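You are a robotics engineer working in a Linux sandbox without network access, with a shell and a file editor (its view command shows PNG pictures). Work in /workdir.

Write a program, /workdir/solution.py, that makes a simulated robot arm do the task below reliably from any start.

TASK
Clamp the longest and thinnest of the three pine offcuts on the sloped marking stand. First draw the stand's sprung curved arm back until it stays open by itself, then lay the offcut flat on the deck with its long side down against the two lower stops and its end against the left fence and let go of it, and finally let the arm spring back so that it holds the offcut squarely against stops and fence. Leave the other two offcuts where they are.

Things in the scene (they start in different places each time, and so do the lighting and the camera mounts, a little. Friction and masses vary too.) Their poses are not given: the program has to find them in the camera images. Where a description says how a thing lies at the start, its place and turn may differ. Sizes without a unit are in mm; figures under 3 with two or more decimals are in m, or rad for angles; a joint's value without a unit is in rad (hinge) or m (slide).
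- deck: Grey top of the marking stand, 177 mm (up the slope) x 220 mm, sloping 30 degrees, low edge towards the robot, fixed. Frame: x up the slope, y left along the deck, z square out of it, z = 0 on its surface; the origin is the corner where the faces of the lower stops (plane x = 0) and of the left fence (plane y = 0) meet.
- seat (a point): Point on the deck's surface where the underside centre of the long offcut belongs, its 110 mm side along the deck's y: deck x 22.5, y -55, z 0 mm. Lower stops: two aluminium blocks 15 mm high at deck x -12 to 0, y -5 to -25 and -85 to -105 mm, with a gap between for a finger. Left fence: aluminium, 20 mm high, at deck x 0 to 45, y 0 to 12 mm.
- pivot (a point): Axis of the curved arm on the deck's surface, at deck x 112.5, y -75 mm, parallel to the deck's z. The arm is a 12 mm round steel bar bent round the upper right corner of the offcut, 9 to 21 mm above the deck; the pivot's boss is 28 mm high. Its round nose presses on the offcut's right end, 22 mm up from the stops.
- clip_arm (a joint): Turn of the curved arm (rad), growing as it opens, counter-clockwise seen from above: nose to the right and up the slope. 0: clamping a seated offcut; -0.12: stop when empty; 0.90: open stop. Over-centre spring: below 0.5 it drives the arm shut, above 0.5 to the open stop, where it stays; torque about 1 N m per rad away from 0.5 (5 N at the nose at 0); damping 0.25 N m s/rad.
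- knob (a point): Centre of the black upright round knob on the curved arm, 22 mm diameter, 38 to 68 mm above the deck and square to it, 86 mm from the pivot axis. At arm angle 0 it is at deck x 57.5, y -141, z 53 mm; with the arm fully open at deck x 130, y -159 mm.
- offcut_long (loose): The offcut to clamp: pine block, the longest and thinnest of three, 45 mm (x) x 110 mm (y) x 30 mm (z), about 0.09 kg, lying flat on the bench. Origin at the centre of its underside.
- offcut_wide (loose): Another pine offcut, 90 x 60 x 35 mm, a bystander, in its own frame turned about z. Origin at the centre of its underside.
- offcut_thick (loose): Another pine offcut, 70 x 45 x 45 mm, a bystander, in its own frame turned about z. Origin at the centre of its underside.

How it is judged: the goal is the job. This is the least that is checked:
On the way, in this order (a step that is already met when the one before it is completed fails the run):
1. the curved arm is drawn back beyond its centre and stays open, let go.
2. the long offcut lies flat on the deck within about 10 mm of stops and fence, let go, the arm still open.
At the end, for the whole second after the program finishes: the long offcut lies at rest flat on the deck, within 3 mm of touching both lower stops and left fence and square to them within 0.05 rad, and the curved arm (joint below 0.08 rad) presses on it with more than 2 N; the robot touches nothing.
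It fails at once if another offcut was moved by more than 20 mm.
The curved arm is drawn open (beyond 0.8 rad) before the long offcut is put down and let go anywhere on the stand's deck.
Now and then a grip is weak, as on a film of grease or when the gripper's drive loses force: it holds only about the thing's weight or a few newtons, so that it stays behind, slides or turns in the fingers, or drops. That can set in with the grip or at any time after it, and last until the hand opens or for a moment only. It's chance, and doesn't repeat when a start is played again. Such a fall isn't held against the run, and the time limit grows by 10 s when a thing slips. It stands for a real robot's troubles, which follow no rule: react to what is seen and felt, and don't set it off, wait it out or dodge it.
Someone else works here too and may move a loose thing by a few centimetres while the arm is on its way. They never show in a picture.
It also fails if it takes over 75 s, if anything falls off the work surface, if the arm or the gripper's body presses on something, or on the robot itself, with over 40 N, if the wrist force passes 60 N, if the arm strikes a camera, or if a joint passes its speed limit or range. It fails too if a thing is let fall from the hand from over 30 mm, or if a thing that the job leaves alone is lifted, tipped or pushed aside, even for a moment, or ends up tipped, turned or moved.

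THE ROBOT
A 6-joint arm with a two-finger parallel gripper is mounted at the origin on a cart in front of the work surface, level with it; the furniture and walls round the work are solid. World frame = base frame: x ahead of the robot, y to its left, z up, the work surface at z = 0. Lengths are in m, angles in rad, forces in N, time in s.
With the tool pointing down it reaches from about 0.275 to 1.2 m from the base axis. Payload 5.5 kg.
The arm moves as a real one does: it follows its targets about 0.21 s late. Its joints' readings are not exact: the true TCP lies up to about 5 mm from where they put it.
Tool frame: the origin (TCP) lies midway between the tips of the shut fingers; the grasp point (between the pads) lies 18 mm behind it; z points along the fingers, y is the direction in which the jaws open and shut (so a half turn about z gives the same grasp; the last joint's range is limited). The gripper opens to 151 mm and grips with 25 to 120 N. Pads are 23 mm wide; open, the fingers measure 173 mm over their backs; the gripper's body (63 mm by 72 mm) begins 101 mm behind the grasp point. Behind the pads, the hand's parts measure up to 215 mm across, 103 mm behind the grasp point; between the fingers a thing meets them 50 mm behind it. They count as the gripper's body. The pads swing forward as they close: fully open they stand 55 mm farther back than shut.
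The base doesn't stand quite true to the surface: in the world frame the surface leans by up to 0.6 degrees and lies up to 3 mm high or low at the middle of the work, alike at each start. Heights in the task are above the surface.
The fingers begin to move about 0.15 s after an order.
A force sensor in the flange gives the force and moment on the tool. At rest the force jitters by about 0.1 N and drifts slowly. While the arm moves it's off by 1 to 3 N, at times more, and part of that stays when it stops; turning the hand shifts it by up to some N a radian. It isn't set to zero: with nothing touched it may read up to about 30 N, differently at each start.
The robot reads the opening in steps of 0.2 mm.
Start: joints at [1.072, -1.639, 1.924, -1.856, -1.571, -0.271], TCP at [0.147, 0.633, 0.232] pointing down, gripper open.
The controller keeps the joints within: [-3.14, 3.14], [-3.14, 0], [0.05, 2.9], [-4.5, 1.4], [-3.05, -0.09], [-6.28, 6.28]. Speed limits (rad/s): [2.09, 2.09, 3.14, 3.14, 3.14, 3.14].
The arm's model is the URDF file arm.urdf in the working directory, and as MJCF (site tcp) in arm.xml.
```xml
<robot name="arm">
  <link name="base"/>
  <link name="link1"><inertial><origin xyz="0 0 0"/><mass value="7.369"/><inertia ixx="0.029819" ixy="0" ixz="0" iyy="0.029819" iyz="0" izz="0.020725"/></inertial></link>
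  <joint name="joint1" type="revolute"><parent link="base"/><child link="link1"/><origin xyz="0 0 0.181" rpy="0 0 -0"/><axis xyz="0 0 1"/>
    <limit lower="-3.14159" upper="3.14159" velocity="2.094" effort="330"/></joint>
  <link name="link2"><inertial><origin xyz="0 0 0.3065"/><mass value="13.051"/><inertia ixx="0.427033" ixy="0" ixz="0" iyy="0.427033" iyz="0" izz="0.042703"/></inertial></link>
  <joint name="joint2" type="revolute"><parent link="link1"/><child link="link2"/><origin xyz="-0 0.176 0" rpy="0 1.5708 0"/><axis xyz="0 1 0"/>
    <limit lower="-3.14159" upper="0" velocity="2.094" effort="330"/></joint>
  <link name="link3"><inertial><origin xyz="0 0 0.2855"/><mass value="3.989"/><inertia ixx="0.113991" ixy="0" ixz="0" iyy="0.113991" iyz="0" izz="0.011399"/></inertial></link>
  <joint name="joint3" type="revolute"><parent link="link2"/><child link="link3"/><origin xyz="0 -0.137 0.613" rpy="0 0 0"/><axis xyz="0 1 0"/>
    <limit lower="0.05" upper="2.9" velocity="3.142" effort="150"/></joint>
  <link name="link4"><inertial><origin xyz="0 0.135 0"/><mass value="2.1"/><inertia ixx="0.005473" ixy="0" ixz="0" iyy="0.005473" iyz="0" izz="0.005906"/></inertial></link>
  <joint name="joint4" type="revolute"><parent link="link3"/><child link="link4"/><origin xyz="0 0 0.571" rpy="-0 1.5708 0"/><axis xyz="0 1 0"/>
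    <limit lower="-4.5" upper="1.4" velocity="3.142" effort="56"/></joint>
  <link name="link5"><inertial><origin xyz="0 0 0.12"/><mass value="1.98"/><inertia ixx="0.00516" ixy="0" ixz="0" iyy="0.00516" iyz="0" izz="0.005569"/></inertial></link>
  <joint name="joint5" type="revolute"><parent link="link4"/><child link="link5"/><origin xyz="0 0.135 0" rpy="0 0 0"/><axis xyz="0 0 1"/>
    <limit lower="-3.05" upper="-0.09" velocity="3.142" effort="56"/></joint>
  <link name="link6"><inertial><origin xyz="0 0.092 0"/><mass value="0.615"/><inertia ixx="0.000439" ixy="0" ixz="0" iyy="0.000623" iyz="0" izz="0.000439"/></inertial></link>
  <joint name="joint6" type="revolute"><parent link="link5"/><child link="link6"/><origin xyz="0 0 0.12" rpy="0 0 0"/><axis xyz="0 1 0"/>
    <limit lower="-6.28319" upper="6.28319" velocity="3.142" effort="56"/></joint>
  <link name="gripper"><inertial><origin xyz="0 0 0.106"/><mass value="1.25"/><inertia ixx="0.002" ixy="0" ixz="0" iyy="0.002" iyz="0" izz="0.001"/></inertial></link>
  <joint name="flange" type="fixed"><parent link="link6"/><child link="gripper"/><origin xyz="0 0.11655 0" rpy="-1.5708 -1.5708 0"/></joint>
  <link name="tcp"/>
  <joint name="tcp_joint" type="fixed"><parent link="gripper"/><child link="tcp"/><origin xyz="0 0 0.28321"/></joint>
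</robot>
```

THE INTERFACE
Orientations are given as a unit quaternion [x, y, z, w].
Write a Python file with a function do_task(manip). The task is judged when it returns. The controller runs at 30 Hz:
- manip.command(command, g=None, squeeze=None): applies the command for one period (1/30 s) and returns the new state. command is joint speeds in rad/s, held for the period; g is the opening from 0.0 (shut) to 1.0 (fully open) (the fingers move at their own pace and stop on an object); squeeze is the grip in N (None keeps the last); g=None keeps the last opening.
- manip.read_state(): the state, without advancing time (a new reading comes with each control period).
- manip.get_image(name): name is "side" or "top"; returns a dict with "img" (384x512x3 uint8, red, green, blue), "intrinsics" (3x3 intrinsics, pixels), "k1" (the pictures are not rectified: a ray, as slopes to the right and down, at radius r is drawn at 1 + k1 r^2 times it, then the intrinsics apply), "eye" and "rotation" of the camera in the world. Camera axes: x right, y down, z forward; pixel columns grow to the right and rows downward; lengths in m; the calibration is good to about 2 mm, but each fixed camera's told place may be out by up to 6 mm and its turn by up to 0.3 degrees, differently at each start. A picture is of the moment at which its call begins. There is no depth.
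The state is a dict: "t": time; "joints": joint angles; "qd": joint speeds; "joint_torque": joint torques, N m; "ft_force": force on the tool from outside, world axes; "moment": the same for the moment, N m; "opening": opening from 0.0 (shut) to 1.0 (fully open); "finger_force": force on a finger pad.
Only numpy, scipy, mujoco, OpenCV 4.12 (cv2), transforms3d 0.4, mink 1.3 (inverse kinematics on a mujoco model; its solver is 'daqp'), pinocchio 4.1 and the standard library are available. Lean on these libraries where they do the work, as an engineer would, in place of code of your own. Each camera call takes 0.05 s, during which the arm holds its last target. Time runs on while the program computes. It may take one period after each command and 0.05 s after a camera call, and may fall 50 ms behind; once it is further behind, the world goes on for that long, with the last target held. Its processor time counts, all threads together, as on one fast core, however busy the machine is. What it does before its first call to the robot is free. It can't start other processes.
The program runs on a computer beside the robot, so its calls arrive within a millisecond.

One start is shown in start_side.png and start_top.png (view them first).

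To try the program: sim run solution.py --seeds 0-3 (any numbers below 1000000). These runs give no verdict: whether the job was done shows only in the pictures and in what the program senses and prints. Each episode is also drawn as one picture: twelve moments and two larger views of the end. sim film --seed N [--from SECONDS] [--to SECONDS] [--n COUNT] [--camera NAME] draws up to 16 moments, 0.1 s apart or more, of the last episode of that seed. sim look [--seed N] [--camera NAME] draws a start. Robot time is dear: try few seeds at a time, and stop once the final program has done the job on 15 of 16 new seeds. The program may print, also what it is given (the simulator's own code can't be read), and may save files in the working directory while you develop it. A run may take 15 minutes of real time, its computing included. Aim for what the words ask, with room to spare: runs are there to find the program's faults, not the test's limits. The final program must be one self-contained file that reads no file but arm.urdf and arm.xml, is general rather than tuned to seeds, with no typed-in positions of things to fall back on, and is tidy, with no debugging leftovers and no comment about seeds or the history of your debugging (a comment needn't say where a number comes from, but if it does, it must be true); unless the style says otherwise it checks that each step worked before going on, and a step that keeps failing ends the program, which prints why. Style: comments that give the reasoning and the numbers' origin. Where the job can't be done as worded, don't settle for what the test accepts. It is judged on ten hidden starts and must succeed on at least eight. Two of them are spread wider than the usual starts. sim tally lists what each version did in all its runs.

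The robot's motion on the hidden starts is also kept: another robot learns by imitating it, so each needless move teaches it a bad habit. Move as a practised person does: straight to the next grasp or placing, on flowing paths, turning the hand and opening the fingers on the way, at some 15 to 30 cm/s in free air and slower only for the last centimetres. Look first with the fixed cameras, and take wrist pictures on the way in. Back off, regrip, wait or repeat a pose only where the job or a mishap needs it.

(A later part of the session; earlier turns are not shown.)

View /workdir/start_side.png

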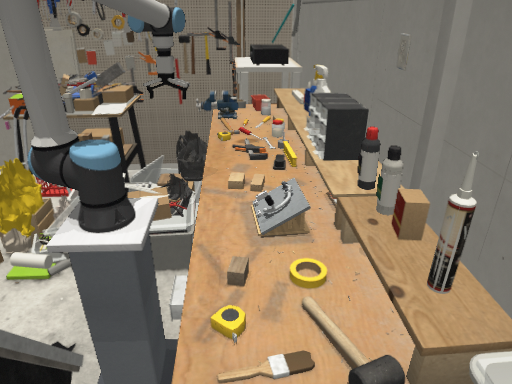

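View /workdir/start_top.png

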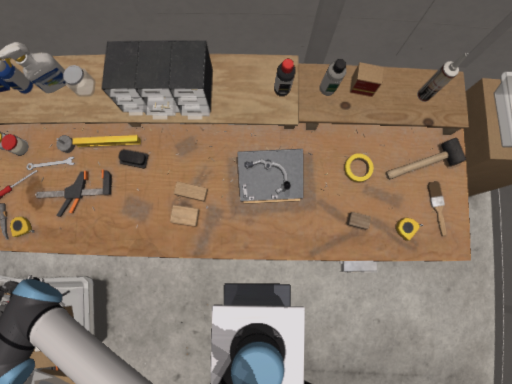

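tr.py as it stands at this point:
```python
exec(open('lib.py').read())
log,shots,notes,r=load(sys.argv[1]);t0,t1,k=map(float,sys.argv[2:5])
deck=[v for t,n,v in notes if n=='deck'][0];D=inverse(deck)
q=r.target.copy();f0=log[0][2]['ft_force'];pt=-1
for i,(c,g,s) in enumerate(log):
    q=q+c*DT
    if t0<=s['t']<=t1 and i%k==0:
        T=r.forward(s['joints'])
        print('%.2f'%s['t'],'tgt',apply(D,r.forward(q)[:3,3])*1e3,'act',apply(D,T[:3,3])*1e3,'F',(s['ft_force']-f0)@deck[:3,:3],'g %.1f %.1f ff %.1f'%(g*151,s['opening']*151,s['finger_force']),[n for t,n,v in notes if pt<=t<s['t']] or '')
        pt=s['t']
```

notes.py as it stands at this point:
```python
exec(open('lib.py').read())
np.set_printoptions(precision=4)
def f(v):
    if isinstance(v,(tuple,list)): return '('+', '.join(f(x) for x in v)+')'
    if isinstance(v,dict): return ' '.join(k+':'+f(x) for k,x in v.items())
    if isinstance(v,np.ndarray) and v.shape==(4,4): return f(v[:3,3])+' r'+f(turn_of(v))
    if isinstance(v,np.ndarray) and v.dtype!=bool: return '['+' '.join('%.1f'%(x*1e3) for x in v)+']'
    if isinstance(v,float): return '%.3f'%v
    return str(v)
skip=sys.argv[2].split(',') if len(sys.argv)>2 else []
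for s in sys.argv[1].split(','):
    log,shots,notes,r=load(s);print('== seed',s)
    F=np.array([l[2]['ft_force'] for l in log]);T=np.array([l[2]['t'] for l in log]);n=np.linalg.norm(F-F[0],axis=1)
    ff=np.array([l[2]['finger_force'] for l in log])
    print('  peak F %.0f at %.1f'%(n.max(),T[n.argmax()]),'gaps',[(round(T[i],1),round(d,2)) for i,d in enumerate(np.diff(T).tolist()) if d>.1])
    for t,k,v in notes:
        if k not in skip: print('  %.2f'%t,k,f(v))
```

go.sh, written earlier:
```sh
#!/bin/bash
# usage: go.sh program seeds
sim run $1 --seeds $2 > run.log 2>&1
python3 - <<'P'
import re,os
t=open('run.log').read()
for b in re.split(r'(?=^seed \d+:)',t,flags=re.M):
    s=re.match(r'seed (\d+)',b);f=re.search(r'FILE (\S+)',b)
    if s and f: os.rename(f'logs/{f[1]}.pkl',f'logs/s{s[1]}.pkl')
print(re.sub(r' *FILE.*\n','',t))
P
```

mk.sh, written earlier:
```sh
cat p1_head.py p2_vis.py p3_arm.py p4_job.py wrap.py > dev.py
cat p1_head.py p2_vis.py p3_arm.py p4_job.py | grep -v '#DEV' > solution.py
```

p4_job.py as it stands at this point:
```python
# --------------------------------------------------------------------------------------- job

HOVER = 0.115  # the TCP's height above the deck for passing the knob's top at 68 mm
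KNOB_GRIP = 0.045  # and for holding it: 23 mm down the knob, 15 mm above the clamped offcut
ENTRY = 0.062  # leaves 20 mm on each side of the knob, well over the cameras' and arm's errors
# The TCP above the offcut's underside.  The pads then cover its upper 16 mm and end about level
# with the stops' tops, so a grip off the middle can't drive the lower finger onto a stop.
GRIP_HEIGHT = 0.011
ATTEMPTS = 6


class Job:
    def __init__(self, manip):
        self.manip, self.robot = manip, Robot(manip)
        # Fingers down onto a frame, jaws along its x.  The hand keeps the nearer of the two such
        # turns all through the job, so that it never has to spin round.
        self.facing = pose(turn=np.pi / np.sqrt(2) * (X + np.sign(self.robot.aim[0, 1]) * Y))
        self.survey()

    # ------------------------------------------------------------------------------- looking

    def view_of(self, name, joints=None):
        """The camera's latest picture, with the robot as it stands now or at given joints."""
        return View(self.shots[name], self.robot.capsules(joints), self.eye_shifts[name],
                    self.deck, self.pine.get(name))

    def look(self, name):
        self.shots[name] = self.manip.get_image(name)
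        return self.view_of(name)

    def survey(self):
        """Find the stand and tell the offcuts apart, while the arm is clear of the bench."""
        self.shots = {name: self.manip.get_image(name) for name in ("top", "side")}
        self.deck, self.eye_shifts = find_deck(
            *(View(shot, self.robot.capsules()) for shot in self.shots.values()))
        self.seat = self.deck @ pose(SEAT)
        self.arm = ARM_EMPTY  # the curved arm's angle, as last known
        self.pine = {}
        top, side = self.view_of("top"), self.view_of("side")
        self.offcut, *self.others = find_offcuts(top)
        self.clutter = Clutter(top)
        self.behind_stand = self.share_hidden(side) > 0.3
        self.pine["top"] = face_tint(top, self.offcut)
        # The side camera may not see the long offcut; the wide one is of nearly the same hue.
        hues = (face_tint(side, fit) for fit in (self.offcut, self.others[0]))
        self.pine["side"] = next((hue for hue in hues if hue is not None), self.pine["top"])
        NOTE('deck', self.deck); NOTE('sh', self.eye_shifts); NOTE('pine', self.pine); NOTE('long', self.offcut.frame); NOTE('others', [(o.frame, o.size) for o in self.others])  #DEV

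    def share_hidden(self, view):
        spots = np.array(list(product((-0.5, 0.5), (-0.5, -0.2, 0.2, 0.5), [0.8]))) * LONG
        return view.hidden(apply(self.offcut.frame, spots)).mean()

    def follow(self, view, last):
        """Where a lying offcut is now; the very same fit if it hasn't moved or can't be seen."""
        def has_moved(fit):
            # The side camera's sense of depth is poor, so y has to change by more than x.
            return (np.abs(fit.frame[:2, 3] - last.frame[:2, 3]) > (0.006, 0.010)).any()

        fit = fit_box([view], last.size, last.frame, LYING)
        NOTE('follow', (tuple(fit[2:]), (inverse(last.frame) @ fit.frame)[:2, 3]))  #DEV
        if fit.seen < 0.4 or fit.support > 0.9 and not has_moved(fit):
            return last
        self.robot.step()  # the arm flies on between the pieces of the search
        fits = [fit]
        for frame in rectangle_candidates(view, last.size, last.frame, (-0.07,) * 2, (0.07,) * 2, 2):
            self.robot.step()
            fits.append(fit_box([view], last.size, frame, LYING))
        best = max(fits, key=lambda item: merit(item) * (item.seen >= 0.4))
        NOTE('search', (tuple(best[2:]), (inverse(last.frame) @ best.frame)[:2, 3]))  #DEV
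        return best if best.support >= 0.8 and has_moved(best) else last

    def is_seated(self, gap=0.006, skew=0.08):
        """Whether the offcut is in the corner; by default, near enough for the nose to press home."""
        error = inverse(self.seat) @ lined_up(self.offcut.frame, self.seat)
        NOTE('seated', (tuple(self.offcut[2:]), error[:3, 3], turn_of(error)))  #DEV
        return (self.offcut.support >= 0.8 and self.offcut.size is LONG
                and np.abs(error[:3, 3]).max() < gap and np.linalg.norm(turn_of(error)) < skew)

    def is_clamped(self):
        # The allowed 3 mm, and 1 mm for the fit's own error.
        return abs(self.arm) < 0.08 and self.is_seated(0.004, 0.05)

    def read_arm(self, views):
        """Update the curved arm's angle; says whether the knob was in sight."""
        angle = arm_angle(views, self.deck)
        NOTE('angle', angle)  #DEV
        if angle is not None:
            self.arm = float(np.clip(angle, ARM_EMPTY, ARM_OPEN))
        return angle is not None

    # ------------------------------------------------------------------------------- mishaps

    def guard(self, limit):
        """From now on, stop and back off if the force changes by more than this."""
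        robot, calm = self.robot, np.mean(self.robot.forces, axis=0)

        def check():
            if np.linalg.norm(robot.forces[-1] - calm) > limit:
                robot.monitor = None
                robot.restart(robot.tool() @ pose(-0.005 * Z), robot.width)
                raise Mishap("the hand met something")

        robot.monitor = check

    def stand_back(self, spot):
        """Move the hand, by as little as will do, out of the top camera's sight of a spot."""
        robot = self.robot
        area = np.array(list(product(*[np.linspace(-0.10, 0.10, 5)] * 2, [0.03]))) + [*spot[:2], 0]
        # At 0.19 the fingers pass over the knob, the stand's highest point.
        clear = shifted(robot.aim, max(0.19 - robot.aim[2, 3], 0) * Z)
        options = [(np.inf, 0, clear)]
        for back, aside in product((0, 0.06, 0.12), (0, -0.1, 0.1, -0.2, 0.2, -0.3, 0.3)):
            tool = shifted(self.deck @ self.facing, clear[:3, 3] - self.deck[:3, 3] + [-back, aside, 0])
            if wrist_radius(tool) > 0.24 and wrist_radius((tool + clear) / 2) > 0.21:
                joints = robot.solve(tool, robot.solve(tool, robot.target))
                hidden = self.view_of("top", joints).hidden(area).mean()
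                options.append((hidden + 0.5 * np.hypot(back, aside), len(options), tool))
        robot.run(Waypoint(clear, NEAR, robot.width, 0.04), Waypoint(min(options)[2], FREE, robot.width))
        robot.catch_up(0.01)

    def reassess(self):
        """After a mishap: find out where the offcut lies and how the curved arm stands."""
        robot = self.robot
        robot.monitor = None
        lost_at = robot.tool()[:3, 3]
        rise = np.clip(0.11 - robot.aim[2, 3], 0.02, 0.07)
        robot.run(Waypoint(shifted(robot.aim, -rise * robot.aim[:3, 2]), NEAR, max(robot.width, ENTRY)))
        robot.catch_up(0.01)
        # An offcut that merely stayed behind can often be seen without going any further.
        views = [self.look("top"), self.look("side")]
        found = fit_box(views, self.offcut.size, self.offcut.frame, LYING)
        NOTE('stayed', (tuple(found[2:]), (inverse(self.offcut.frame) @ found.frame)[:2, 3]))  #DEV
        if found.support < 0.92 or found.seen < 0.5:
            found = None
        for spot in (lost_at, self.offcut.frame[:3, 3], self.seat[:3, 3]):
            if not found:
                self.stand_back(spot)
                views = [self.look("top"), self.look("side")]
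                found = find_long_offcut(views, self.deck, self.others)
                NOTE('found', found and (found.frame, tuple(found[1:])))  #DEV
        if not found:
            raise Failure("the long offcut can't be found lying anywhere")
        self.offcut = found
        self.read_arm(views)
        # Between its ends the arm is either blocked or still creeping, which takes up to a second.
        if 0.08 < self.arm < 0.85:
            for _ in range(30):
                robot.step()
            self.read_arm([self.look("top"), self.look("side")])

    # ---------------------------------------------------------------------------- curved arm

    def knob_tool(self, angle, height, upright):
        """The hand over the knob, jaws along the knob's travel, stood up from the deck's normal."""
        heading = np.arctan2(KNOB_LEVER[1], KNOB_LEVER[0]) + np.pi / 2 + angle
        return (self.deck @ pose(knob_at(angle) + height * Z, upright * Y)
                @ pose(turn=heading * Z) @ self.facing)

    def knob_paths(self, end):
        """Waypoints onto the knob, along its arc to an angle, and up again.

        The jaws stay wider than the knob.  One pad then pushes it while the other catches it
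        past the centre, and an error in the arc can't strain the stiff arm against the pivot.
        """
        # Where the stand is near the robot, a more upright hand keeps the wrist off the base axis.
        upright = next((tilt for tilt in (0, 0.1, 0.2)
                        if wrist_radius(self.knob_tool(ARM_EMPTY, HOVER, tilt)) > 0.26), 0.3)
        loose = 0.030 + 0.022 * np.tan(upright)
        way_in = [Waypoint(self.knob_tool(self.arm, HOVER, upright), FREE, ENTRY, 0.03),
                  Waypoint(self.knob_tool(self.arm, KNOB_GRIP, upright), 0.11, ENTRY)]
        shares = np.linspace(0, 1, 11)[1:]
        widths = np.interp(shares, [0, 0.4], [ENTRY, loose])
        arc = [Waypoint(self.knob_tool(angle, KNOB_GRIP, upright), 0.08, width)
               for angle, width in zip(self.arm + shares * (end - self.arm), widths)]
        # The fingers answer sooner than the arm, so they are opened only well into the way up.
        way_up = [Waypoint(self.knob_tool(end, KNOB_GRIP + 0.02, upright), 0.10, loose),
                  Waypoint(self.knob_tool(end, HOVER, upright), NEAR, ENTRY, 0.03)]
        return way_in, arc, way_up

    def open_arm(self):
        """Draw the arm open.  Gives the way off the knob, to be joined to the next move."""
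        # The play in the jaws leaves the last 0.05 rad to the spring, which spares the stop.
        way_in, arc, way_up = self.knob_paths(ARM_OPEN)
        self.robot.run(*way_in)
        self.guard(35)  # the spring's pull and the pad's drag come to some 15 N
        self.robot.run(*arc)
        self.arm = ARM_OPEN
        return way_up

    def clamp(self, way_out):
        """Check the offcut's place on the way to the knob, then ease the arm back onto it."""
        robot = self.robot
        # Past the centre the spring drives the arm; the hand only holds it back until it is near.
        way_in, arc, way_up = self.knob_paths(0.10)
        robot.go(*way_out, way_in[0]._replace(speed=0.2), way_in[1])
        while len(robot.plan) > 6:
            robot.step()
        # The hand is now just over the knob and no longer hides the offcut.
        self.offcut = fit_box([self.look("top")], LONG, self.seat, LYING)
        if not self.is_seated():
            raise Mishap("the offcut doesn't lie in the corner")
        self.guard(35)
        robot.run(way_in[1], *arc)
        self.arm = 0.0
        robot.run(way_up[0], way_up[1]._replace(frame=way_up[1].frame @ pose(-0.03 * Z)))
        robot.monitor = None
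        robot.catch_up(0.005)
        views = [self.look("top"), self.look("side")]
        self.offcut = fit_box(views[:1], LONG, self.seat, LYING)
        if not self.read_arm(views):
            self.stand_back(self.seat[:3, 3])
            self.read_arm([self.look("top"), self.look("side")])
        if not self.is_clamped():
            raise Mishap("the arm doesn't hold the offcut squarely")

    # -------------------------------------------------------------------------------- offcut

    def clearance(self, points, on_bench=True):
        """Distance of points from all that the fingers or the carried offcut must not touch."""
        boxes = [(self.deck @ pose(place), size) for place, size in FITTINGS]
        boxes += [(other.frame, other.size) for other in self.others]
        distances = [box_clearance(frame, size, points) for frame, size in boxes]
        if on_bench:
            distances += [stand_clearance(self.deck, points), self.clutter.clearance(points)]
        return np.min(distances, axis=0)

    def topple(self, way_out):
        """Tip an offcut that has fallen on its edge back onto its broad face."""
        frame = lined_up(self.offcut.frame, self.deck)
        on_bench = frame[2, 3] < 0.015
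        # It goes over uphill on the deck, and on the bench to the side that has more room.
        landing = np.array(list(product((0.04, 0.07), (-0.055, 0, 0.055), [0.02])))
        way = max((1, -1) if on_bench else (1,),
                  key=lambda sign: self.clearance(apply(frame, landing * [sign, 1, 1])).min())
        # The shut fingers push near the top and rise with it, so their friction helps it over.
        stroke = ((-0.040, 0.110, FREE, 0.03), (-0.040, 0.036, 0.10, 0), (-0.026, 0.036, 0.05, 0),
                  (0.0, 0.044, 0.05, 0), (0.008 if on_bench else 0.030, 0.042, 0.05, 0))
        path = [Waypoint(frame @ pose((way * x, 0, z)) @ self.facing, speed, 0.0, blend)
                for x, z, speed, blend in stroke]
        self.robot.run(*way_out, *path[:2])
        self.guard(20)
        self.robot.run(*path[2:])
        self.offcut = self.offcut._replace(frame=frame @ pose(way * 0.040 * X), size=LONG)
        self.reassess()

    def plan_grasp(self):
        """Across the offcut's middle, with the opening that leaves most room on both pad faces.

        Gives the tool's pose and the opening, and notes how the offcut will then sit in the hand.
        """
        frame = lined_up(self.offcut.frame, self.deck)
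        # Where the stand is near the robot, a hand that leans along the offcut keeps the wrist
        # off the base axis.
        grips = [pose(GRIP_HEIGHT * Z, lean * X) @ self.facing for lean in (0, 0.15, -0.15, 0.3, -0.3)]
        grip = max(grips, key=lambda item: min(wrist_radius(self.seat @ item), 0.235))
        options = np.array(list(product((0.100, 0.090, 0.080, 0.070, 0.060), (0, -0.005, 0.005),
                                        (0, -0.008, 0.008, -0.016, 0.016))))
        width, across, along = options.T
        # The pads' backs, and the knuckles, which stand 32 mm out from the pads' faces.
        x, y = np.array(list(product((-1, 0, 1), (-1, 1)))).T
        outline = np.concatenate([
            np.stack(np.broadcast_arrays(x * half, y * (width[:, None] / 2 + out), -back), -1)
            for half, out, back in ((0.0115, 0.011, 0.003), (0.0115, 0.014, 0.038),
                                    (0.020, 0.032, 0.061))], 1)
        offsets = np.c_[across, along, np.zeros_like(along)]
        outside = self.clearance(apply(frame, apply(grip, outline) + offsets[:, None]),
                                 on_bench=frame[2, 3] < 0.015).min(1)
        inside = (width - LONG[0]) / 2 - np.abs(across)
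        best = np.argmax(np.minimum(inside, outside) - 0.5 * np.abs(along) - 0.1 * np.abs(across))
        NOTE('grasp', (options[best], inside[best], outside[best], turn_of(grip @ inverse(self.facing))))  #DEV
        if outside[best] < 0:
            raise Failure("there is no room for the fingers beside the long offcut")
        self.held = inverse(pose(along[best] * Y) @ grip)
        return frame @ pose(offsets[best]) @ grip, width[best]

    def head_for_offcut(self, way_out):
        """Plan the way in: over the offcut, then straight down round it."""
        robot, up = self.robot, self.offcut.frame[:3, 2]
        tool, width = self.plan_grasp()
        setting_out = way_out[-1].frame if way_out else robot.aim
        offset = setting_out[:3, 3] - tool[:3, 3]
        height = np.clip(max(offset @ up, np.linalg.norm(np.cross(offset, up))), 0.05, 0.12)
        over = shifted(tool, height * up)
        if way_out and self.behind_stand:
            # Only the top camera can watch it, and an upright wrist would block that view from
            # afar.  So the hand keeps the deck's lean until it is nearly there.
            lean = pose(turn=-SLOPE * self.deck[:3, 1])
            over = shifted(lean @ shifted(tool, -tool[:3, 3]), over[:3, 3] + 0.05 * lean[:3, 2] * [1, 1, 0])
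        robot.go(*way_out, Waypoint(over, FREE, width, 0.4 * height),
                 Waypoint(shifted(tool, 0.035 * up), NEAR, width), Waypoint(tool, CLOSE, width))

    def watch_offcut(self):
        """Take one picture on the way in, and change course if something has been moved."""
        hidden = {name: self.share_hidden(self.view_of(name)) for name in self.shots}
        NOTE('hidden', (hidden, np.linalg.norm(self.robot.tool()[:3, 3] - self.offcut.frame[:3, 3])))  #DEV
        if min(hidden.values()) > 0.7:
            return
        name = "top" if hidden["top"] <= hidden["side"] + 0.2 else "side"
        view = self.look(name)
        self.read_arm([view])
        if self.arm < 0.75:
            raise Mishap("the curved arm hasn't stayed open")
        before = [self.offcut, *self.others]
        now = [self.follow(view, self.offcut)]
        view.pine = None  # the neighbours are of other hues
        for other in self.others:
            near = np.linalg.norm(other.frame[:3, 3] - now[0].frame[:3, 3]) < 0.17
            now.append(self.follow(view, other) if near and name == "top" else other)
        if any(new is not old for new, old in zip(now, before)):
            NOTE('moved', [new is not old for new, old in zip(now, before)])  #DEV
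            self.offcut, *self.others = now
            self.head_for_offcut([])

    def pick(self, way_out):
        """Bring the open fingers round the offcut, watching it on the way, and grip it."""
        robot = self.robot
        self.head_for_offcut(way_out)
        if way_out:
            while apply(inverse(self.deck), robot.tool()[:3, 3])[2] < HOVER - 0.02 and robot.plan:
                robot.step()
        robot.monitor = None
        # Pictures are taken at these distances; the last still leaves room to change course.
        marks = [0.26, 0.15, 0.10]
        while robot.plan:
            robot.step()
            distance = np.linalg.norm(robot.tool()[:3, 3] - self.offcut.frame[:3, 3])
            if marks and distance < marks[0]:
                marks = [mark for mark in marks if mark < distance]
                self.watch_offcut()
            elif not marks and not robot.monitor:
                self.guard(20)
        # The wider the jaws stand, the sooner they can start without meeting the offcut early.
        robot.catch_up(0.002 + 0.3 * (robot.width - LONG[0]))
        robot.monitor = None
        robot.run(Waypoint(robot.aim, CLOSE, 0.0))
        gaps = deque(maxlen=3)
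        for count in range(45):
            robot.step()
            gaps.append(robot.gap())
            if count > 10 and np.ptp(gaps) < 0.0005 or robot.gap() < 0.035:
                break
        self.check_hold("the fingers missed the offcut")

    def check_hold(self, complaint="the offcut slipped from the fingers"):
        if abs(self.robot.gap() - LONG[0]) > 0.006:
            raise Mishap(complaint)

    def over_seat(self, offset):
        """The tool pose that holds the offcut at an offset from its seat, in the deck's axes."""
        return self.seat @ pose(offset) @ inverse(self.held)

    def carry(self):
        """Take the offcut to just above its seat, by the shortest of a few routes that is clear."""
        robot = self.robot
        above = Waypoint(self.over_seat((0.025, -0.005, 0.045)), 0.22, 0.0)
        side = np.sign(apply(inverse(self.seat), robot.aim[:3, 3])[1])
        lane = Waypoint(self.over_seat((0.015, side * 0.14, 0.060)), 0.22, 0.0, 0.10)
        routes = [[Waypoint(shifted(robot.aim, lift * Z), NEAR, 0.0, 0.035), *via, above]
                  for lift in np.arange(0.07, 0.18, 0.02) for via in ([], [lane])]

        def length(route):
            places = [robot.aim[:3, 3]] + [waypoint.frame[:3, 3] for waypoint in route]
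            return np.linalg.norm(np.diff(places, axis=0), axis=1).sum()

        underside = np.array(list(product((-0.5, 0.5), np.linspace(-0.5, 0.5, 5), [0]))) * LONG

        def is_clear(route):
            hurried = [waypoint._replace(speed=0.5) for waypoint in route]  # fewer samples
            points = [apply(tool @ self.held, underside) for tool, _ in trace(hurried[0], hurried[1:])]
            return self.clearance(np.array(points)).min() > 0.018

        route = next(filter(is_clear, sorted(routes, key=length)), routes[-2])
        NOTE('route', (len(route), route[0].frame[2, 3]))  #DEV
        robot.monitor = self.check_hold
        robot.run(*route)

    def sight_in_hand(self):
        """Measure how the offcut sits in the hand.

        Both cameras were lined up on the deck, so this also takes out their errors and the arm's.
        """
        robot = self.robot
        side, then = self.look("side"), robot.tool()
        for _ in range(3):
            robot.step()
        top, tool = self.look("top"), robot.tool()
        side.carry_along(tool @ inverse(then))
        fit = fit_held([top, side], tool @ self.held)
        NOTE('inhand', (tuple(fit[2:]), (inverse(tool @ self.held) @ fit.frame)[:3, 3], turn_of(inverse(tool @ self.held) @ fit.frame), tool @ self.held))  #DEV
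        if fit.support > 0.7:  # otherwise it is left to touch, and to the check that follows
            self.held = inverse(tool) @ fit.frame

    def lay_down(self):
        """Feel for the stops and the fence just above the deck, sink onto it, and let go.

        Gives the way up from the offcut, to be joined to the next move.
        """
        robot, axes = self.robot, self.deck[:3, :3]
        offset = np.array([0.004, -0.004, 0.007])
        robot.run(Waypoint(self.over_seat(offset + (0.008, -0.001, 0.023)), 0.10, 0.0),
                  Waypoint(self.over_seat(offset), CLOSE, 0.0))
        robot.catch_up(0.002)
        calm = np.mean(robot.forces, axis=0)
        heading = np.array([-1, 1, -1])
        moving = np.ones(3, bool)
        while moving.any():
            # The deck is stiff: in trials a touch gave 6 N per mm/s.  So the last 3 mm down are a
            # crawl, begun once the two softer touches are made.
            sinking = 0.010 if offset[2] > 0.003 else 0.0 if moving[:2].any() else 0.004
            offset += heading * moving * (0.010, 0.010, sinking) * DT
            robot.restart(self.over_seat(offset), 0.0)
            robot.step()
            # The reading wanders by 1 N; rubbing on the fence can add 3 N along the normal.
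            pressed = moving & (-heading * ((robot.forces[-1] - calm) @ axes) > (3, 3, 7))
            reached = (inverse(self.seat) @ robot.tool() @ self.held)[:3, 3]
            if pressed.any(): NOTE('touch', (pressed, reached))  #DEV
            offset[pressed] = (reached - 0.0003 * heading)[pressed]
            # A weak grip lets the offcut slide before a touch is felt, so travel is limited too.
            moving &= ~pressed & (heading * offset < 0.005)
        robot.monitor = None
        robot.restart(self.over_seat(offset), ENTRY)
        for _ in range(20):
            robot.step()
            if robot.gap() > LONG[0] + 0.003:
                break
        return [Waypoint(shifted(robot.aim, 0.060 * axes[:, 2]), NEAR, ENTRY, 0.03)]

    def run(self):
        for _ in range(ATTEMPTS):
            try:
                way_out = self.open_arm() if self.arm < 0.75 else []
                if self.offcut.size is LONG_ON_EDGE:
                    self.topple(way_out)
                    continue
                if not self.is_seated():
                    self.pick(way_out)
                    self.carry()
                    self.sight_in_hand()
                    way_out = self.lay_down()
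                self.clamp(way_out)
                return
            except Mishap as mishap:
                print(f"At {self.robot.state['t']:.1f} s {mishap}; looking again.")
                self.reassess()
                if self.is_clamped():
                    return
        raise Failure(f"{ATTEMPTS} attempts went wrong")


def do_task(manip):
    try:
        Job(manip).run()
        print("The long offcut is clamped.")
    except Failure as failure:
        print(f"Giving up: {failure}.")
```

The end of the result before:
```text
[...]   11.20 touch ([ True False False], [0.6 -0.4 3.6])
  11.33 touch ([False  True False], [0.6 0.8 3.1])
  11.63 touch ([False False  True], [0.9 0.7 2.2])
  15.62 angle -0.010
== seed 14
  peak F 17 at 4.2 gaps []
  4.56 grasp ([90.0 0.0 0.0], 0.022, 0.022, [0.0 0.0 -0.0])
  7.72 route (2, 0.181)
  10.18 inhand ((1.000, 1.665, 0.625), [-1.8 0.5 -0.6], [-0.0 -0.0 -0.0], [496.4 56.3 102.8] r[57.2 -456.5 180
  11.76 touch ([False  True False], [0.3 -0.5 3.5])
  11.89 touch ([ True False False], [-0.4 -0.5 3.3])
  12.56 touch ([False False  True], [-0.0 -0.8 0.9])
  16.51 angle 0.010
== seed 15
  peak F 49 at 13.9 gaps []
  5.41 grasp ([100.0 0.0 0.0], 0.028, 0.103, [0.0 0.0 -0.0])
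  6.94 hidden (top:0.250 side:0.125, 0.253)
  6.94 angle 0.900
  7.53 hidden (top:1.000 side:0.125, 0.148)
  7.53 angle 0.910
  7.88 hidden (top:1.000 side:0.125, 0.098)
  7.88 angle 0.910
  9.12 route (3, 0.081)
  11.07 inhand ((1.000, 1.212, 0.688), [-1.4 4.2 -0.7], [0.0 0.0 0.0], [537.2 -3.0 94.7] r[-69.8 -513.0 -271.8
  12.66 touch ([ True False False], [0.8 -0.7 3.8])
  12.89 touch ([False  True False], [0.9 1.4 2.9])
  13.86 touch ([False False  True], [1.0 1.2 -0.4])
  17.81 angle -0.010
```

```bash
cd /workdir; python3 tr.py 2 12.5 13.0 1 | cut -c1-100; python3 tr.py 15 13.7 14.1 1 | cut -c1-100; python3 tr.py 14 4.4 6.6 3 | cut -c1-100; sim film --seed 14 --from 4 --to 11.5 --n 16 --camera top
```

```text
12.51 tgt [ 25.4 -53.5   9.7] act [ 25.  -53.1  10.4] F [  4.4 -12.1   2.1] g 0.0 44.3 ff 25.9 ['dec
12.54 tgt [ 25.4 -53.5   9.6] act [ 25.1 -53.1  10.3] F [  3.  -10.5   2.7] g 0.0 44.3 ff 25.9 
12.57 tgt [ 25.4 -53.5   9.4] act [ 25.1 -53.2  10.2] F [ 2.5 -8.5  1.8] g 0.0 44.3 ff 25.8 
12.61 tgt [ 25.4 -53.5   9.3] act [ 25.1 -53.2  10.1] F [ 1.5 -7.5  1.3] g 0.0 44.3 ff 25.9 
12.64 tgt [ 25.4 -53.5   9.2] act [ 25.2 -53.3   9.9] F [ 1.2 -6.2  1.9] g 0.0 44.3 ff 25.9 
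12.68 tgt [ 25.4 -53.5   9. ] act [ 25.2 -53.3   9.8] F [ 0.7 -4.7  1.9] g 0.0 44.3 ff 26.0 
12.71 tgt [ 25.4 -53.5   8.9] act [ 25.3 -53.4   9.7] F [ 0.5 -4.2  2.9] g 0.0 44.3 ff 26.1 
12.74 tgt [ 25.4 -53.5  10. ] act [ 25.3 -53.4   9.6] F [-0.2 -3.3  3.6] g 62.0 44.3 ff 26.3 ['touch
12.78 tgt [ 25.4 -53.5  10. ] act [ 25.3 -53.4   9.5] F [-0.6 -2.6  4. ] g 62.0 44.3 ff 26.4 
12.81 tgt [ 25.4 -53.5  10. ] act [ 25.3 -53.4   9.5] F [-0.7 -2.4  3.8] g 62.0 44.3 ff 26.4 
12.84 tgt [ 25.4 -53.5  10. ] act [ 25.3 -53.4   9.5] F [-0.4 -1.5  2.7] g 62.0 44.3 ff 26.3 
12.88 tgt [ 25.4 -53.5  10. ] act [ 25.3 -53.5   9.6] F [-0.1 -0.4  1.3] g 62.0 45.7 ff 0.0 
12.91 tgt [ 25.4 -53.5  10. ] act [ 25.4 -53.4   9.7] F [-0.1 -0.8  1. ] g 62.0 50.6 ff 0.0 
12.94 tgt [ 25.4 -53.5  10.1] act [ 25.4 -53.5   9.7] F [-0.  -1.1  1.5] g 62.0 55.9 ff 0.0 
12.97 tgt [ 25.4 -53.5  10.4] act [ 25.4 -53.5   9.8] F [-0.3 -0.9  1.4] g 62.0 60.8 ff 0.0 
13.72 tgt [ 25.  -58.1  11.1] act [ 24.9 -58.   11.8] F [-0.6 -0.2  0.4] g 0.0 44.1 ff 26.5 ['deck',
13.76 tgt [ 25.  -58.1  10.9] act [ 24.9 -58.   11.7] F [-1.1 -0.4  0.4] g 0.0 44.1 ff 26.5 
13.79 tgt [ 25.  -58.1  10.8] act [ 24.9 -58.   11.6] F [-1.1 -0.1  0.1] g 0.0 44.1 ff 26.5 
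13.82 tgt [ 25.  -58.1  10.7] act [ 24.9 -58.   11.4] F [-0.4 -0.6 -0.1] g 0.0 44.1 ff 26.5 
13.86 tgt [ 25.  -58.1  10.5] act [ 24.9 -58.   11.3] F [-4.   0.1 14.3] g 0.0 44.1 ff 27.9 
13.89 tgt [ 25.  -58.1  11.6] act [ 25.  -58.1  11.2] F [-10.8   0.6  37.2] g 62.0 44.1 ff 30.4 ['to
13.93 tgt [ 25.  -58.1  11.6] act [ 25.  -58.1  11.2] F [-13.6   1.2  46.8] g 62.0 44.1 ff 31.4 
13.96 tgt [ 25.  -58.1  11.6] act [ 25.  -58.1  11.3] F [-10.9   0.7  37.8] g 62.0 44.1 ff 30.4 
13.99 tgt [ 25.  -58.1  11.6] act [ 25.  -58.1  11.3] F [-7.9  0.1 25.7] g 62.0 44.1 ff 29.2 
14.03 tgt [ 25.  -58.1  11.6] act [ 25.  -58.1  11.3] F [-1.2 -0.3  0.1] g 62.0 45.5 ff 0.0 
14.06 tgt [ 25.  -58.1  11.6] act [ 25.  -58.   11.4] F [-0.5 -0.2  1.3] g 62.0 50.4 ff 0.0 
14.09 tgt [ 25.  -58.1  11.7] act [ 25.  -58.1  11.4] F [-1.  -0.2  1.1] g 62.0 55.7 ff 0.0 
4.49 tgt [ 112.8 -160.7   45. ] act [  95.9 -158.9   44.9] F [-5.8 -2.9  0.1] g 30.0 30.1 ff 2.8 ['d
4.59 tgt [ 120.7 -160.3   45.1] act [ 104. -160.   45.] F [-3.4 -1.9 -1.2] g 30.0 30.1 ff 1.8 ['seat
4.69 tgt [ 127.2 -159.6   46.9] act [ 112.1 -160.3   45.1] F [-2.5 -1.4 -1.9] g 30.0 30.1 ff 0.8 
4.79 tgt [ 129.8 -159.2   53.6] act [ 119.6 -160.    46. ] F [ 0.5  1.4 -0.7] g 30.0 30.1 ff 0.0 
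4.89 tgt [ 130.1 -159.2   64.1] act [ 124.9 -159.6   49.4] F [ 0.8  1.5 -0.9] g 31.8 30.1 ff 0.0 
4.99 tgt [ 130.1 -159.2   77.3] act [ 127.7 -159.5   56.1] F [-0.3  0.3 -1. ] g 38.1 30.7 ff 0.0 
5.09 tgt [ 131.4 -157.3   91.4] act [ 129.1 -159.4   66. ] F [ 0.5  0.6 -2.1] g 48.2 34.6 ff 0.0 
5.19 tgt [ 136.5 -149.    99.5] act [ 130.4 -158.6   78. ] F [ 0.2 -1.3 -0.1] g 58.7 42.5 ff 0.0 
5.29 tgt [ 145.4 -135.6   95.9] act [ 133.3 -154.5   88.4] F [-0.7 -0.7  0.2] g 65.0 53.3 ff 0.0 
5.39 tgt [ 156.1 -119.9   84.5] act [ 138.8 -146.    92.9] F [-0.7 -1.2  1.1] g 67.9 62.4 ff 0.0 
5.49 tgt [ 168.4 -101.7   70.4] act [ 146.7 -133.9   90. ] F [-1.6  0.3  0.9] g 70.7 66.7 ff 0.0 
5.59 tgt [181.  -82.9  55.8] act [ 156.6 -119.    81.6] F [ 0.6 -0.7 -0.8] g 73.5 69.3 ff 0.0 
5.69 tgt [193.6 -64.2  41.2] act [ 168.2 -102.3   70. ] F [ 0.1 -1.1  0.2] g 76.3 72.2 ff 0.0 
5.79 tgt [206.2 -45.5  26.7] act [180.6 -84.6  56.7] F [-1.6  0.7  1. ] g 79.1 75.0 ff 0.0 
5.89 tgt [218.7 -26.7  12.1] act [193.4 -66.3  42.6] F [-0.5  1.4 -1.4] g 81.9 77.9 ff 0.0 
5.99 tgt [230.6  -8.2  -3. ] act [206.2 -47.6  28.2] F [-1.1  0.2  1.1] g 84.6 80.7 ff 0.0 
6.09 tgt [239.3   8.6 -20.1] act [218.8 -29.   13.4] F [-0.   1.5  0.1] g 87.1 83.3 ff 0.0 
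6.19 tgt [241.2  20.4 -39.4] act [229.8 -11.1  -2.5] F [ 3.1  2.  -1.7] g 88.9 86.0 ff 0.0 
6.29 tgt [237.   26.1 -57.3] act [236.7   4.3 -20.1] F [ 0.2  1.8 -0.9] g 89.7 88.2 ff 0.0 
6.39 tgt [230.3  27.8 -72.1] act [238.   15.4 -38.2] F [ 0.8  0.6 -1. ] g 90.0 89.4 ff 0.0 
6.49 tgt [223.   28.  -85.2] act [235.   22.  -55.2] F [ 0.8  1.2 -0.9] g 90.0 89.8 ff 0.0 
6.59 tgt [215.9  28.  -97.4] act [229.5  25.4 -70.3] F [-0.1  0.4  0. ] g 90.0 90.0 ff 0.0 
picture: /workdir/pics/part_0_14.png
```

View /workdir/pics/part_0_14.png

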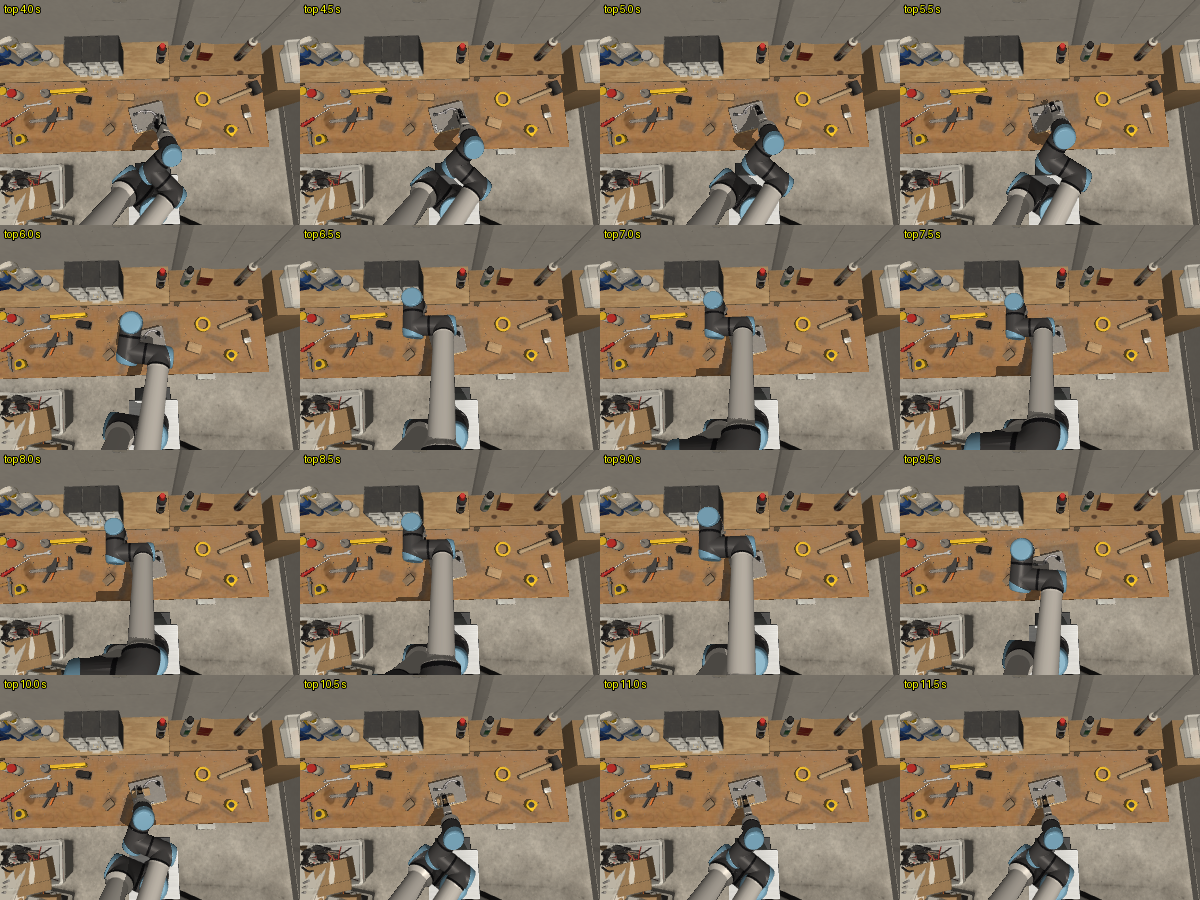

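```bash
cd /workdir; python3 - <<'E'
def rep(s,a,b):
    assert s.count(a)==1,a
    return s.replace(a,b)
s=open('p4_job.py').read()
a=s.index('    def lay_down');b=s.index('    def run(self)')
s=s[:a]+'''    def feel(self, offset, velocity_at):
        """Creep along the deck's axes, stopping each when it is resisted or has gone far enough.

        Gives the offset reached and which axes were stopped by touch.
        """
        robot, offset = self.robot, np.array(offset)
        calm = np.mean(robot.forces, axis=0)
        heading = np.sign(velocity_at(offset))
        moving, touched = heading != 0, np.zeros(3, bool)
        while moving.any():
            offset += moving * velocity_at(offset) * DT
            robot.restart(self.over_seat(offset, DIP), 0.0)
            robot.step()
            # The reading wanders by 1 N at these speeds.
            pressed = moving & (-heading * ((robot.forces[-1] - calm) @ self.deck[:3, :3]) > 3)
            # The arm lags, so the target goes back to just short of where the offcut really is.
            lag = (robot.aim - robot.tool())[:3, 3] @ self.deck[:3, :3]
            if pressed.any(): NOTE('touch', (pressed, offset - lag))  #DEV
            offset -= pressed * (lag + 0.0005 * heading)
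            touched |= pressed
            # A weak grip lets the offcut slide before a touch is felt, so travel is limited too.
            moving &= ~pressed & (heading * offset < 0.005)
        robot.restart(self.over_seat(offset, DIP), 0.0)
        return offset, touched

    def lay_down(self):
        """Feel for the stops and the fence just above the deck, then for the deck, and let go.

        Gives the way up from the offcut, to be joined to the next move.
        """
        robot = self.robot
        # In trials the sighting left errors of about 1 mm, and 2.5 mm at most.
        offset = np.array([0.004, -0.004, 0.0035])
        robot.run(Waypoint(self.over_seat(offset + (0.008, -0.001, 0.026), DIP), 0.10, 0.0),
                  Waypoint(self.over_seat(offset, DIP), CLOSE, 0.0))
        robot.catch_up(0.002)
        offset, _ = self.feel(offset, lambda at: np.array([-0.010, 0.010, 0]))
        for _ in range(5):  # the push on stops and fence fades, and with it their friction
            robot.step()
        offset, touched = self.feel(offset, lambda at: -Z * (0.009 if at[2] > -0.002 else 0.003))
        if touched[2]:  # with no touch, the offcut has already swung flat in a weak grip
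            robot.run(Waypoint(self.over_seat(offset, DIP / 6), 0.04, 0.0))
            robot.catch_up(0.0025)
        robot.monitor = None
        robot.run(Waypoint(robot.aim, CLOSE, ENTRY))
        for _ in range(20):
            robot.step()
            if robot.gap() > LONG[0] + 0.001:
                break
        return [Waypoint(shifted(robot.aim, 0.060 * self.deck[:3, 2]), NEAR, ENTRY, 0.03)]

'''+s[b:]
s=rep(s,'''    def over_seat(self, offset):
        """The tool pose that holds the offcut at an offset from its seat, in the deck's axes."""
        return self.seat @ pose(offset) @ inverse(self.held)
''','''    def over_seat(self, offset, dip=0.0):
        """The tool pose that holds the offcut's fence end at an offset from its seated place.

        The offset is in the deck's axes; the other end is raised by the angle dip.
        """
        half = LONG[1] / 2 * Y
        return self.seat @ pose(half + offset, -dip * X) @ pose(-half) @ inverse(self.held)
''')
s=rep(s,'''ATTEMPTS = 6''','''# The offcut goes down fence end first, by this angle.  In trials a flat touch met some 200 N/mm,
# while an end, which lets it swivel between the pads, met only 5 N/mm.
DIP = 0.08
ATTEMPTS = 6''')
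s=rep(s,'''        if way_out:
            while apply(inverse(self.deck), robot.tool()[:3, 3])[2] < HOVER - 0.02 and robot.plan:
                robot.step()
''','''        for _ in range(24 if way_out else 0):  # 0.8 s: off the knob, and the arm at its stop
            robot.step()
''')
s=rep(s,'''        routes = [[Waypoint(shifted(robot.aim, lift * Z), NEAR, 0.0, 0.035), *via, above]
                  for lift in np.arange(0.07, 0.18, 0.02) for via in ([], [lane])]
''','''        high = Waypoint(self.over_seat((0.06, 0, 0.11)), 0.22, 0.0, 0.06)
        routes = [[Waypoint(shifted(robot.aim, lift * Z), NEAR, 0.0, 0.035), *via, above]
                  for lift in np.arange(0.07, 0.20, 0.025) for via in ([], [lane], [high])]
''')
s=rep(s,"routes[-2])","routes[-1])")
open('p4_job.py','w').write(s)
E
sh mk.sh; ./go.sh dev.py 14-19; python3 notes.py 14,15,16,17,18,19 pine,sh,others,deck,long,follow,angle,hidden | cut -c1-110;python3 tr.py 15 12.3 14.8 2 | cut -c1-100
```

```text
seed 14: ran (18.77 s, 0.13 s of it while the program computed)
  peaks (forces smoothed over 0.04 s; joint_speed as a share of its limit): {'wrist_N': 16.01, 'joint_speed': 0.56}
  printed:
    The long offcut is clamped.
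seed 15: ran (19.08 s, 0.18 s of it while the program computed)
  peaks (forces smoothed over 0.04 s; joint_speed as a share of its limit): {'wrist_N': 16.23, 'joint_speed': 0.47}
  printed:
    The long offcut is clamped.
seed 16: ran (19.67 s, 0.24 s of it while the program computed)
  peaks (forces smoothed over 0.04 s; joint_speed as a share of its limit): {'wrist_N': 15.35, 'joint_speed': 0.57}; upsets: ['offcut_long was moved 20 mm at 1.8 s']
  printed:
    The long offcut is clamped.
seed 17: ran (18.85 s, 0.25 s of it while the program computed)
  peaks (forces smoothed over 0.04 s; joint_speed as a share of its limit): {'wrist_N': 14.8, 'joint_speed': 0.42}
  printed:
    The long offcut is clamped.
seed 18: ran (17.92 s, 0.26 s of it while the program computed)
  peaks (forces smoothed over 0.04 s; joint_speed as a share of its limit): {'wrist_N': 16.17, 'joint_speed': 0.36}; upsets: ['offcut_long was moved 35 mm at 5.9 s']
  printed:
    The long offcut is clamped.
seed 19: ran (19.27 s, 0.07 s of it while the program computed)
  peaks (forces smoothed over 0.04 s; joint_speed as a share of its limit): {'wrist_N': 16.15, 'joint_speed': 0.42}
  printed:
    The long offcut is clamped.
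seed 14 drawn, picture: /workdir/pics/film_48_14.png
seed 15 drawn, picture: /workdir/pics/film_48_15.png
seed 16 drawn, picture: /workdir/pics/film_48_16.png
seed 17 drawn, picture: /workdir/pics/film_48_17.png
seed 18 drawn, picture: /workdir/pics/film_48_18.png
seed 19 drawn, picture: /workdir/pics/film_48_19.png
6 run

== seed 14
  peak F 18 at 4.2 gaps []
  4.63 seated ((0.938, 1.026, 1.000), [166.6 83.0 -143.8], [-77.1 519.8 -287.6])
  4.63 grasp ([90.0 0.0 0.0], 0.022, 0.022, [0.0 0.0 -0.0])
  7.95 route (3, 0.156)
  10.33 inhand ((1.000, 1.583, 0.688), [-2.4 1.2 -1.8], [-0.0 -0.0 -0.0], [483.1 50.5 135.1] r[58.7 -491.1 199
  11.82 touch ([False  True False], [1.2 -1.3 3.5])
  12.05 touch ([ True False False], [-0.7 -1.4 3.7])
  12.92 touch ([False False  True], [-0.2 -1.8 -1.0])
  15.08 seated ((1.000, 1.684, 1.000), [-1.2 -2.0 -0.0], [0.0 -0.0 0.0])
  17.37 seated ((1.000, 1.759, 1.000), [-1.2 -0.8 -0.0], [0.0 -0.0 0.0])
== seed 15
  peak F 29 at 8.6 gaps []
  4.95 seated ((1.000, 1.060, 1.000), [41.5 273.4 -71.6], [-65.1 520.9 -243.0])
  4.95 grasp ([100.0 0.0 0.0], 0.028, 0.103, [0.0 0.0 -0.0])
  8.67 route (3, 0.081)
  10.62 inhand ((1.000, 1.225, 0.688), [-1.8 4.2 -0.3], [0.0 0.0 0.0], [537.2 -3.0 94.7] r[-69.8 -513.0 -271.8
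  12.20 touch ([ True False False], [0.6 -0.7 3.5])
  12.30 touch ([False  True False], [0.6 0.2 3.7])
  13.17 touch ([False False  True], [1.1 -0.4 -1.0])
  15.37 seated ((1.000, 1.706, 1.000), [0.0 -1.2 -0.0], [-0.0 0.0 0.0])
  17.68 seated ((1.000, 1.781, 1.000), [-0.8 0.0 -0.0], [-0.0 0.0 0.0])
== seed 16
  peak F 26 at 8.7 gaps []
  4.92 seated ((1.000, 1.321, 1.000), [-82.1 302.8 -0.2], [157.3 507.6 587.0])
  4.92 grasp ([100.0 0.0 0.0], 0.028, 0.074, [0.0 0.0 -0.0])
  6.74 search ((1.000, 1.309, 1.000), [15.6 -12.7])
  6.74 moved (True, False, False)
  6.74 grasp ([100.0 0.0 0.0], 0.028, 0.057, [0.0 0.0 -0.0])
  8.78 route (2, 0.081)
  10.76 inhand ((1.000, 1.503, 0.688), [-2.4 -0.5 -3.6], [0.0 -0.0 -0.0], [458.4 -1.9 89.0] r[-16.4 -443.1 3.4
  12.11 touch ([False  True False], [2.5 -2.6 3.5])
  12.47 touch ([ True False False], [-1.0 -2.8 3.5])
  13.78 touch ([False False  True], [-0.5 -3.2 -3.0])
  15.94 seated ((1.000, 1.826, 1.000), [-0.0 -2.0 0.0], [0.0 0.0 0.0])
  18.23 seated ((1.000, 1.849, 1.000), [0.0 -0.8 0.0], [0.0 0.0 0.0])
== seed 17
  peak F 27 at 7.9 gaps []
  4.60 seated ((1.000, 1.093, 1.000), [-76.8 -375.9 -3.3], [54.4 521.7 202.9])
  4.60 grasp ([100.0 0.0 0.0], 0.028, 0.077, [0.0 0.0 -0.0])
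  7.98 route (2, 0.081)
  10.27 inhand ((1.000, 1.623, 0.625), [-5.2 -2.0 0.9], [-0.0 0.0 0.0], [513.7 25.2 89.0] r[-21.0 -455.0 -47.9
  11.82 touch ([ True False False], [1.0 -1.0 3.5])
  12.05 touch ([False  True False], [1.1 1.2 3.5])
  12.92 touch ([False False  True], [1.5 0.6 -1.0])
  15.05 seated ((1.000, 1.800, 0.812), [-0.6 0.3 0.0], [0.0 -0.0 -8.6])
  17.37 seated ((1.000, 1.766, 1.000), [-0.3 0.8 -0.0], [-0.0 -0.0 -16.3])
== seed 18
  peak F 34 at 7.8 gaps []
  4.76 seated ((1.000, 0.941, 1.000), [1.9 -292.7 -48.7], [50.0 522.0 186.5])
  4.76 grasp ([100.0 0.0 0.0], 0.028, 0.041, [0.0 0.0 -0.0])
  6.36 search ((1.000, 1.130, 1.000), [28.0 14.0])
  6.36 moved (True, False, False)
  6.36 grasp ([100.0 0.0 0.0], 0.028, 0.044, [0.0 0.0 -0.0])
  7.84 route (3, 0.081)
  9.72 inhand ((1.000, 1.671, 0.625), [-3.0 0.7 0.9], [-0.0 0.0 0.0], [541.6 3.8 94.5] r[-65.6 -510.6 -240.3])
  11.28 touch ([False  True False], [0.9 -1.2 3.5])
  11.41 touch ([ True False False], [0.1 -1.2 3.6])
  12.07 touch ([False False  True], [0.5 -1.7 0.8])
  14.21 seated ((1.000, 1.746, 0.750), [-0.8 -2.0 0.0], [-0.0 -0.0 0.0])
  16.52 seated ((1.000, 1.702, 1.000), [-0.5 0.3 -0.0], [-0.0 -0.0 -11.5])
== seed 19
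  peak F 28 at 8.8 gaps []
  4.90 seated ((1.000, 0.983, 1.000), [-126.5 317.8 25.4], [62.2 521.1 232.3])
  4.90 grasp ([100.0 0.0 -8.0], 0.028, 0.027, [0.0 0.0 -0.0])
  8.85 route (2, 0.081)
  10.97 inhand ((1.000, 1.339, 0.625), [-1.0 4.2 1.1], [0.0 -0.0 0.0], [554.7 -1.7 88.8] r[-56.0 -446.9 -224.3
  12.55 touch ([False  True False], [0.6 -0.8 3.5])
  12.65 touch ([ True False False], [0.2 -0.7 3.7])
  13.38 touch ([False False  True], [0.6 -1.3 0.2])
  15.55 seated ((1.000, 1.830, 1.000), [-0.8 -2.0 0.0], [-0.0 0.0 0.0])
  17.87 seated ((1.000, 1.829, 1.000), [-1.0 -0.8 0.0], [-0.0 0.0 0.0])
12.30 tgt [ 25.4 -55.8  19.5] act [ 24.9 -57.9  19.6] F [ 2.4 -5.2  1. ] g 0.0 44.1 ff 26.5 ['deck',
12.37 tgt [ 25.4 -58.4  19.5] act [ 25.  -57.8  19.6] F [ 0.  -8.7  3. ] g 0.0 44.1 ff 26.6 ['touch'
12.43 tgt [ 25.4 -58.4  19.5] act [ 25.1 -57.9  19.6] F [-0.3 -5.4  2.5] g 0.0 44.1 ff 26.6 
12.50 tgt [ 25.4 -58.4  19.2] act [ 25.1 -58.   19.5] F [-0.3 -2.6  1.3] g 0.0 44.1 ff 26.5 
12.57 tgt [ 25.4 -58.4  18.6] act [ 25.2 -58.1  19.4] F [ 0.3 -1.1  0.9] g 0.0 44.1 ff 26.5 
12.63 tgt [ 25.4 -58.4  18. ] act [ 25.2 -58.2  19.2] F [-0.  -0.9  0.8] g 0.0 44.1 ff 26.5 
12.70 tgt [ 25.4 -58.4  17.4] act [ 25.2 -58.3  18.8] F [ 0.1 -0.6  0.5] g 0.0 44.1 ff 26.5 
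12.77 tgt [ 25.4 -58.4  16.8] act [ 25.3 -58.3  18.4] F [ 0.1 -0.5  0.2] g 0.0 44.1 ff 26.5 
12.83 tgt [ 25.4 -58.4  16.2] act [ 25.3 -58.4  17.9] F [-0.1 -0.6 -0.2] g 0.0 44.1 ff 26.5 
12.90 tgt [ 25.4 -58.4  15.6] act [ 25.3 -58.4  17.3] F [ 0.1 -0.4  0.1] g 0.0 44.1 ff 26.5 
12.97 tgt [ 25.4 -58.4  15. ] act [ 25.3 -58.4  16.7] F [ 0.1 -0.8  0.1] g 0.0 44.1 ff 26.5 
13.03 tgt [ 25.4 -58.4  14.4] act [ 25.3 -58.4  16.1] F [0.1 0.1 0.4] g 0.0 44.1 ff 26.5 
13.10 tgt [ 25.4 -58.4  13.8] act [ 25.3 -58.4  15.6] F [ 0.3 -0.6  1.7] g 0.0 44.1 ff 26.6 
13.17 tgt [ 25.4 -58.4  13.6] act [ 25.4 -58.5  15. ] F [-0.7 -1.5  8.7] g 0.0 44.1 ff 27.3 
13.23 tgt [ 25.4 -58.4  15.4] act [ 25.6 -58.5  14.7] F [-0.2 -1.7  9.1] g 0.0 44.1 ff 27.4 ['touch'
13.30 tgt [ 25.3 -58.6  14.9] act [ 25.7 -58.5  14.8] F [-0.1 -0.9  7.5] g 0.0 44.1 ff 27.3 
13.37 tgt [ 25.2 -58.9  13.7] act [ 25.6 -58.5  14.9] F [-0.2 -0.4  4.7] g 0.0 44.1 ff 26.9 
13.43 tgt [ 25.2 -59.1  12.5] act [ 25.5 -58.5  14.6] F [ 0.6 -0.1  3.2] g 0.0 44.1 ff 26.8 
13.50 tgt [ 25.4 -59.3  11.8] act [ 25.3 -58.6  14. ] F [-0.6  0.5  2.5] g 0.0 44.1 ff 26.8 
13.57 tgt [ 25.4 -59.4  11.6] act [ 25.3 -58.8  13.3] F [-0.6 -0.3  3.1] g 0.9 44.1 ff 26.8 
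13.63 tgt [ 25.4 -59.4  11.6] act [ 25.3 -59.   12.6] F [-0.9  0.   3.7] g 10.6 44.1 ff 26.8 
13.70 tgt [ 25.4 -59.4  11.6] act [ 25.3 -59.2  12.2] F [-1.4 -1.   2.8] g 31.0 44.1 ff 26.8 
13.77 tgt [ 25.4 -59.4  11.6] act [ 25.3 -59.3  11.9] F [-1.4 -0.4  2.5] g 51.4 44.1 ff 26.8 
13.83 tgt [ 25.4 -59.4  11.6] act [ 25.3 -59.3  11.8] F [-0.6 -0.5  2.2] g 61.1 44.1 ff 26.7 
13.90 tgt [ 25.4 -59.4  11.6] act [ 25.3 -59.4  11.7] F [-1.1 -0.7  0.3] g 62.0 45.5 ff 0.0 
13.97 tgt [ 25.4 -59.4  11.7] act [ 25.4 -59.4  11.7] F [-0.7 -0.3  0.7] g 62.0 55.7 ff 0.0 
14.03 tgt [ 25.5 -59.4  12.9] act [ 25.4 -59.4  11.7] F [-0.5 -0.6  0.7] g 62.0 61.8 ff 0.0 
14.10 tgt [ 25.5 -59.4  16.9] act [ 25.4 -59.4  11.9] F [-1.2 -0.4  0.2] g 62.0 62.0 ff 0.0 
14.17 tgt [ 25.6 -59.4  24.3] act [ 25.4 -59.4  13. ] F [-1.2 -0.2 -0.4] g 62.0 62.0 ff 0.0 
14.23 tgt [ 25.7 -59.5  33.8] act [ 25.3 -59.4  15.8] F [ 0.2 -0.3  0.5] g 62.0 62.0 ff 0.0 
14.30 tgt [ 26.1 -59.9  43.6] act [ 25.4 -59.5  20.7] F [ 0.3 -0.5 -0.3] g 62.0 62.0 ff 0.0 
14.37 tgt [ 27.5 -61.2  53.3] act [ 25.7 -59.6  27.5] F [1.1 0.9 0.4] g 62.0 62.0 ff 0.0 
14.43 tgt [ 30.5 -64.1  62.4] act [ 26.3 -60.1  35.4] F [0.3 1.6 1.3] g 62.0 62.0 ff 0.0 
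14.50 tgt [ 35.5 -68.8  70.4] act [ 27.5 -61.1  44. ] F [-0.2  0.4  1. ] g 62.0 62.0 ff 0.0 
14.57 tgt [ 42.5 -75.5  76.7] act [ 29.8 -63.2  52.6] F [-0.8 -0.5  1.4] g 62.0 62.0 ff 0.0 
14.63 tgt [ 50.8 -83.4  81.6] act [ 33.5 -66.7  60.6] F [-0.8  0.4  0.8] g 62.0 62.0 ff 0.0 
14.70 tgt [ 59.8 -91.9  85.7] act [ 38.7 -71.5  67.7] F [-0.5  1.2  1.4] g 62.0 62.0 ff 0.0 
14.77 tgt [  68.9 -100.6   89.5] act [ 45.3 -77.7  73.9] F [-0.3 -0.9 -0.1] g 62.0 62.0 ff 0.0
```

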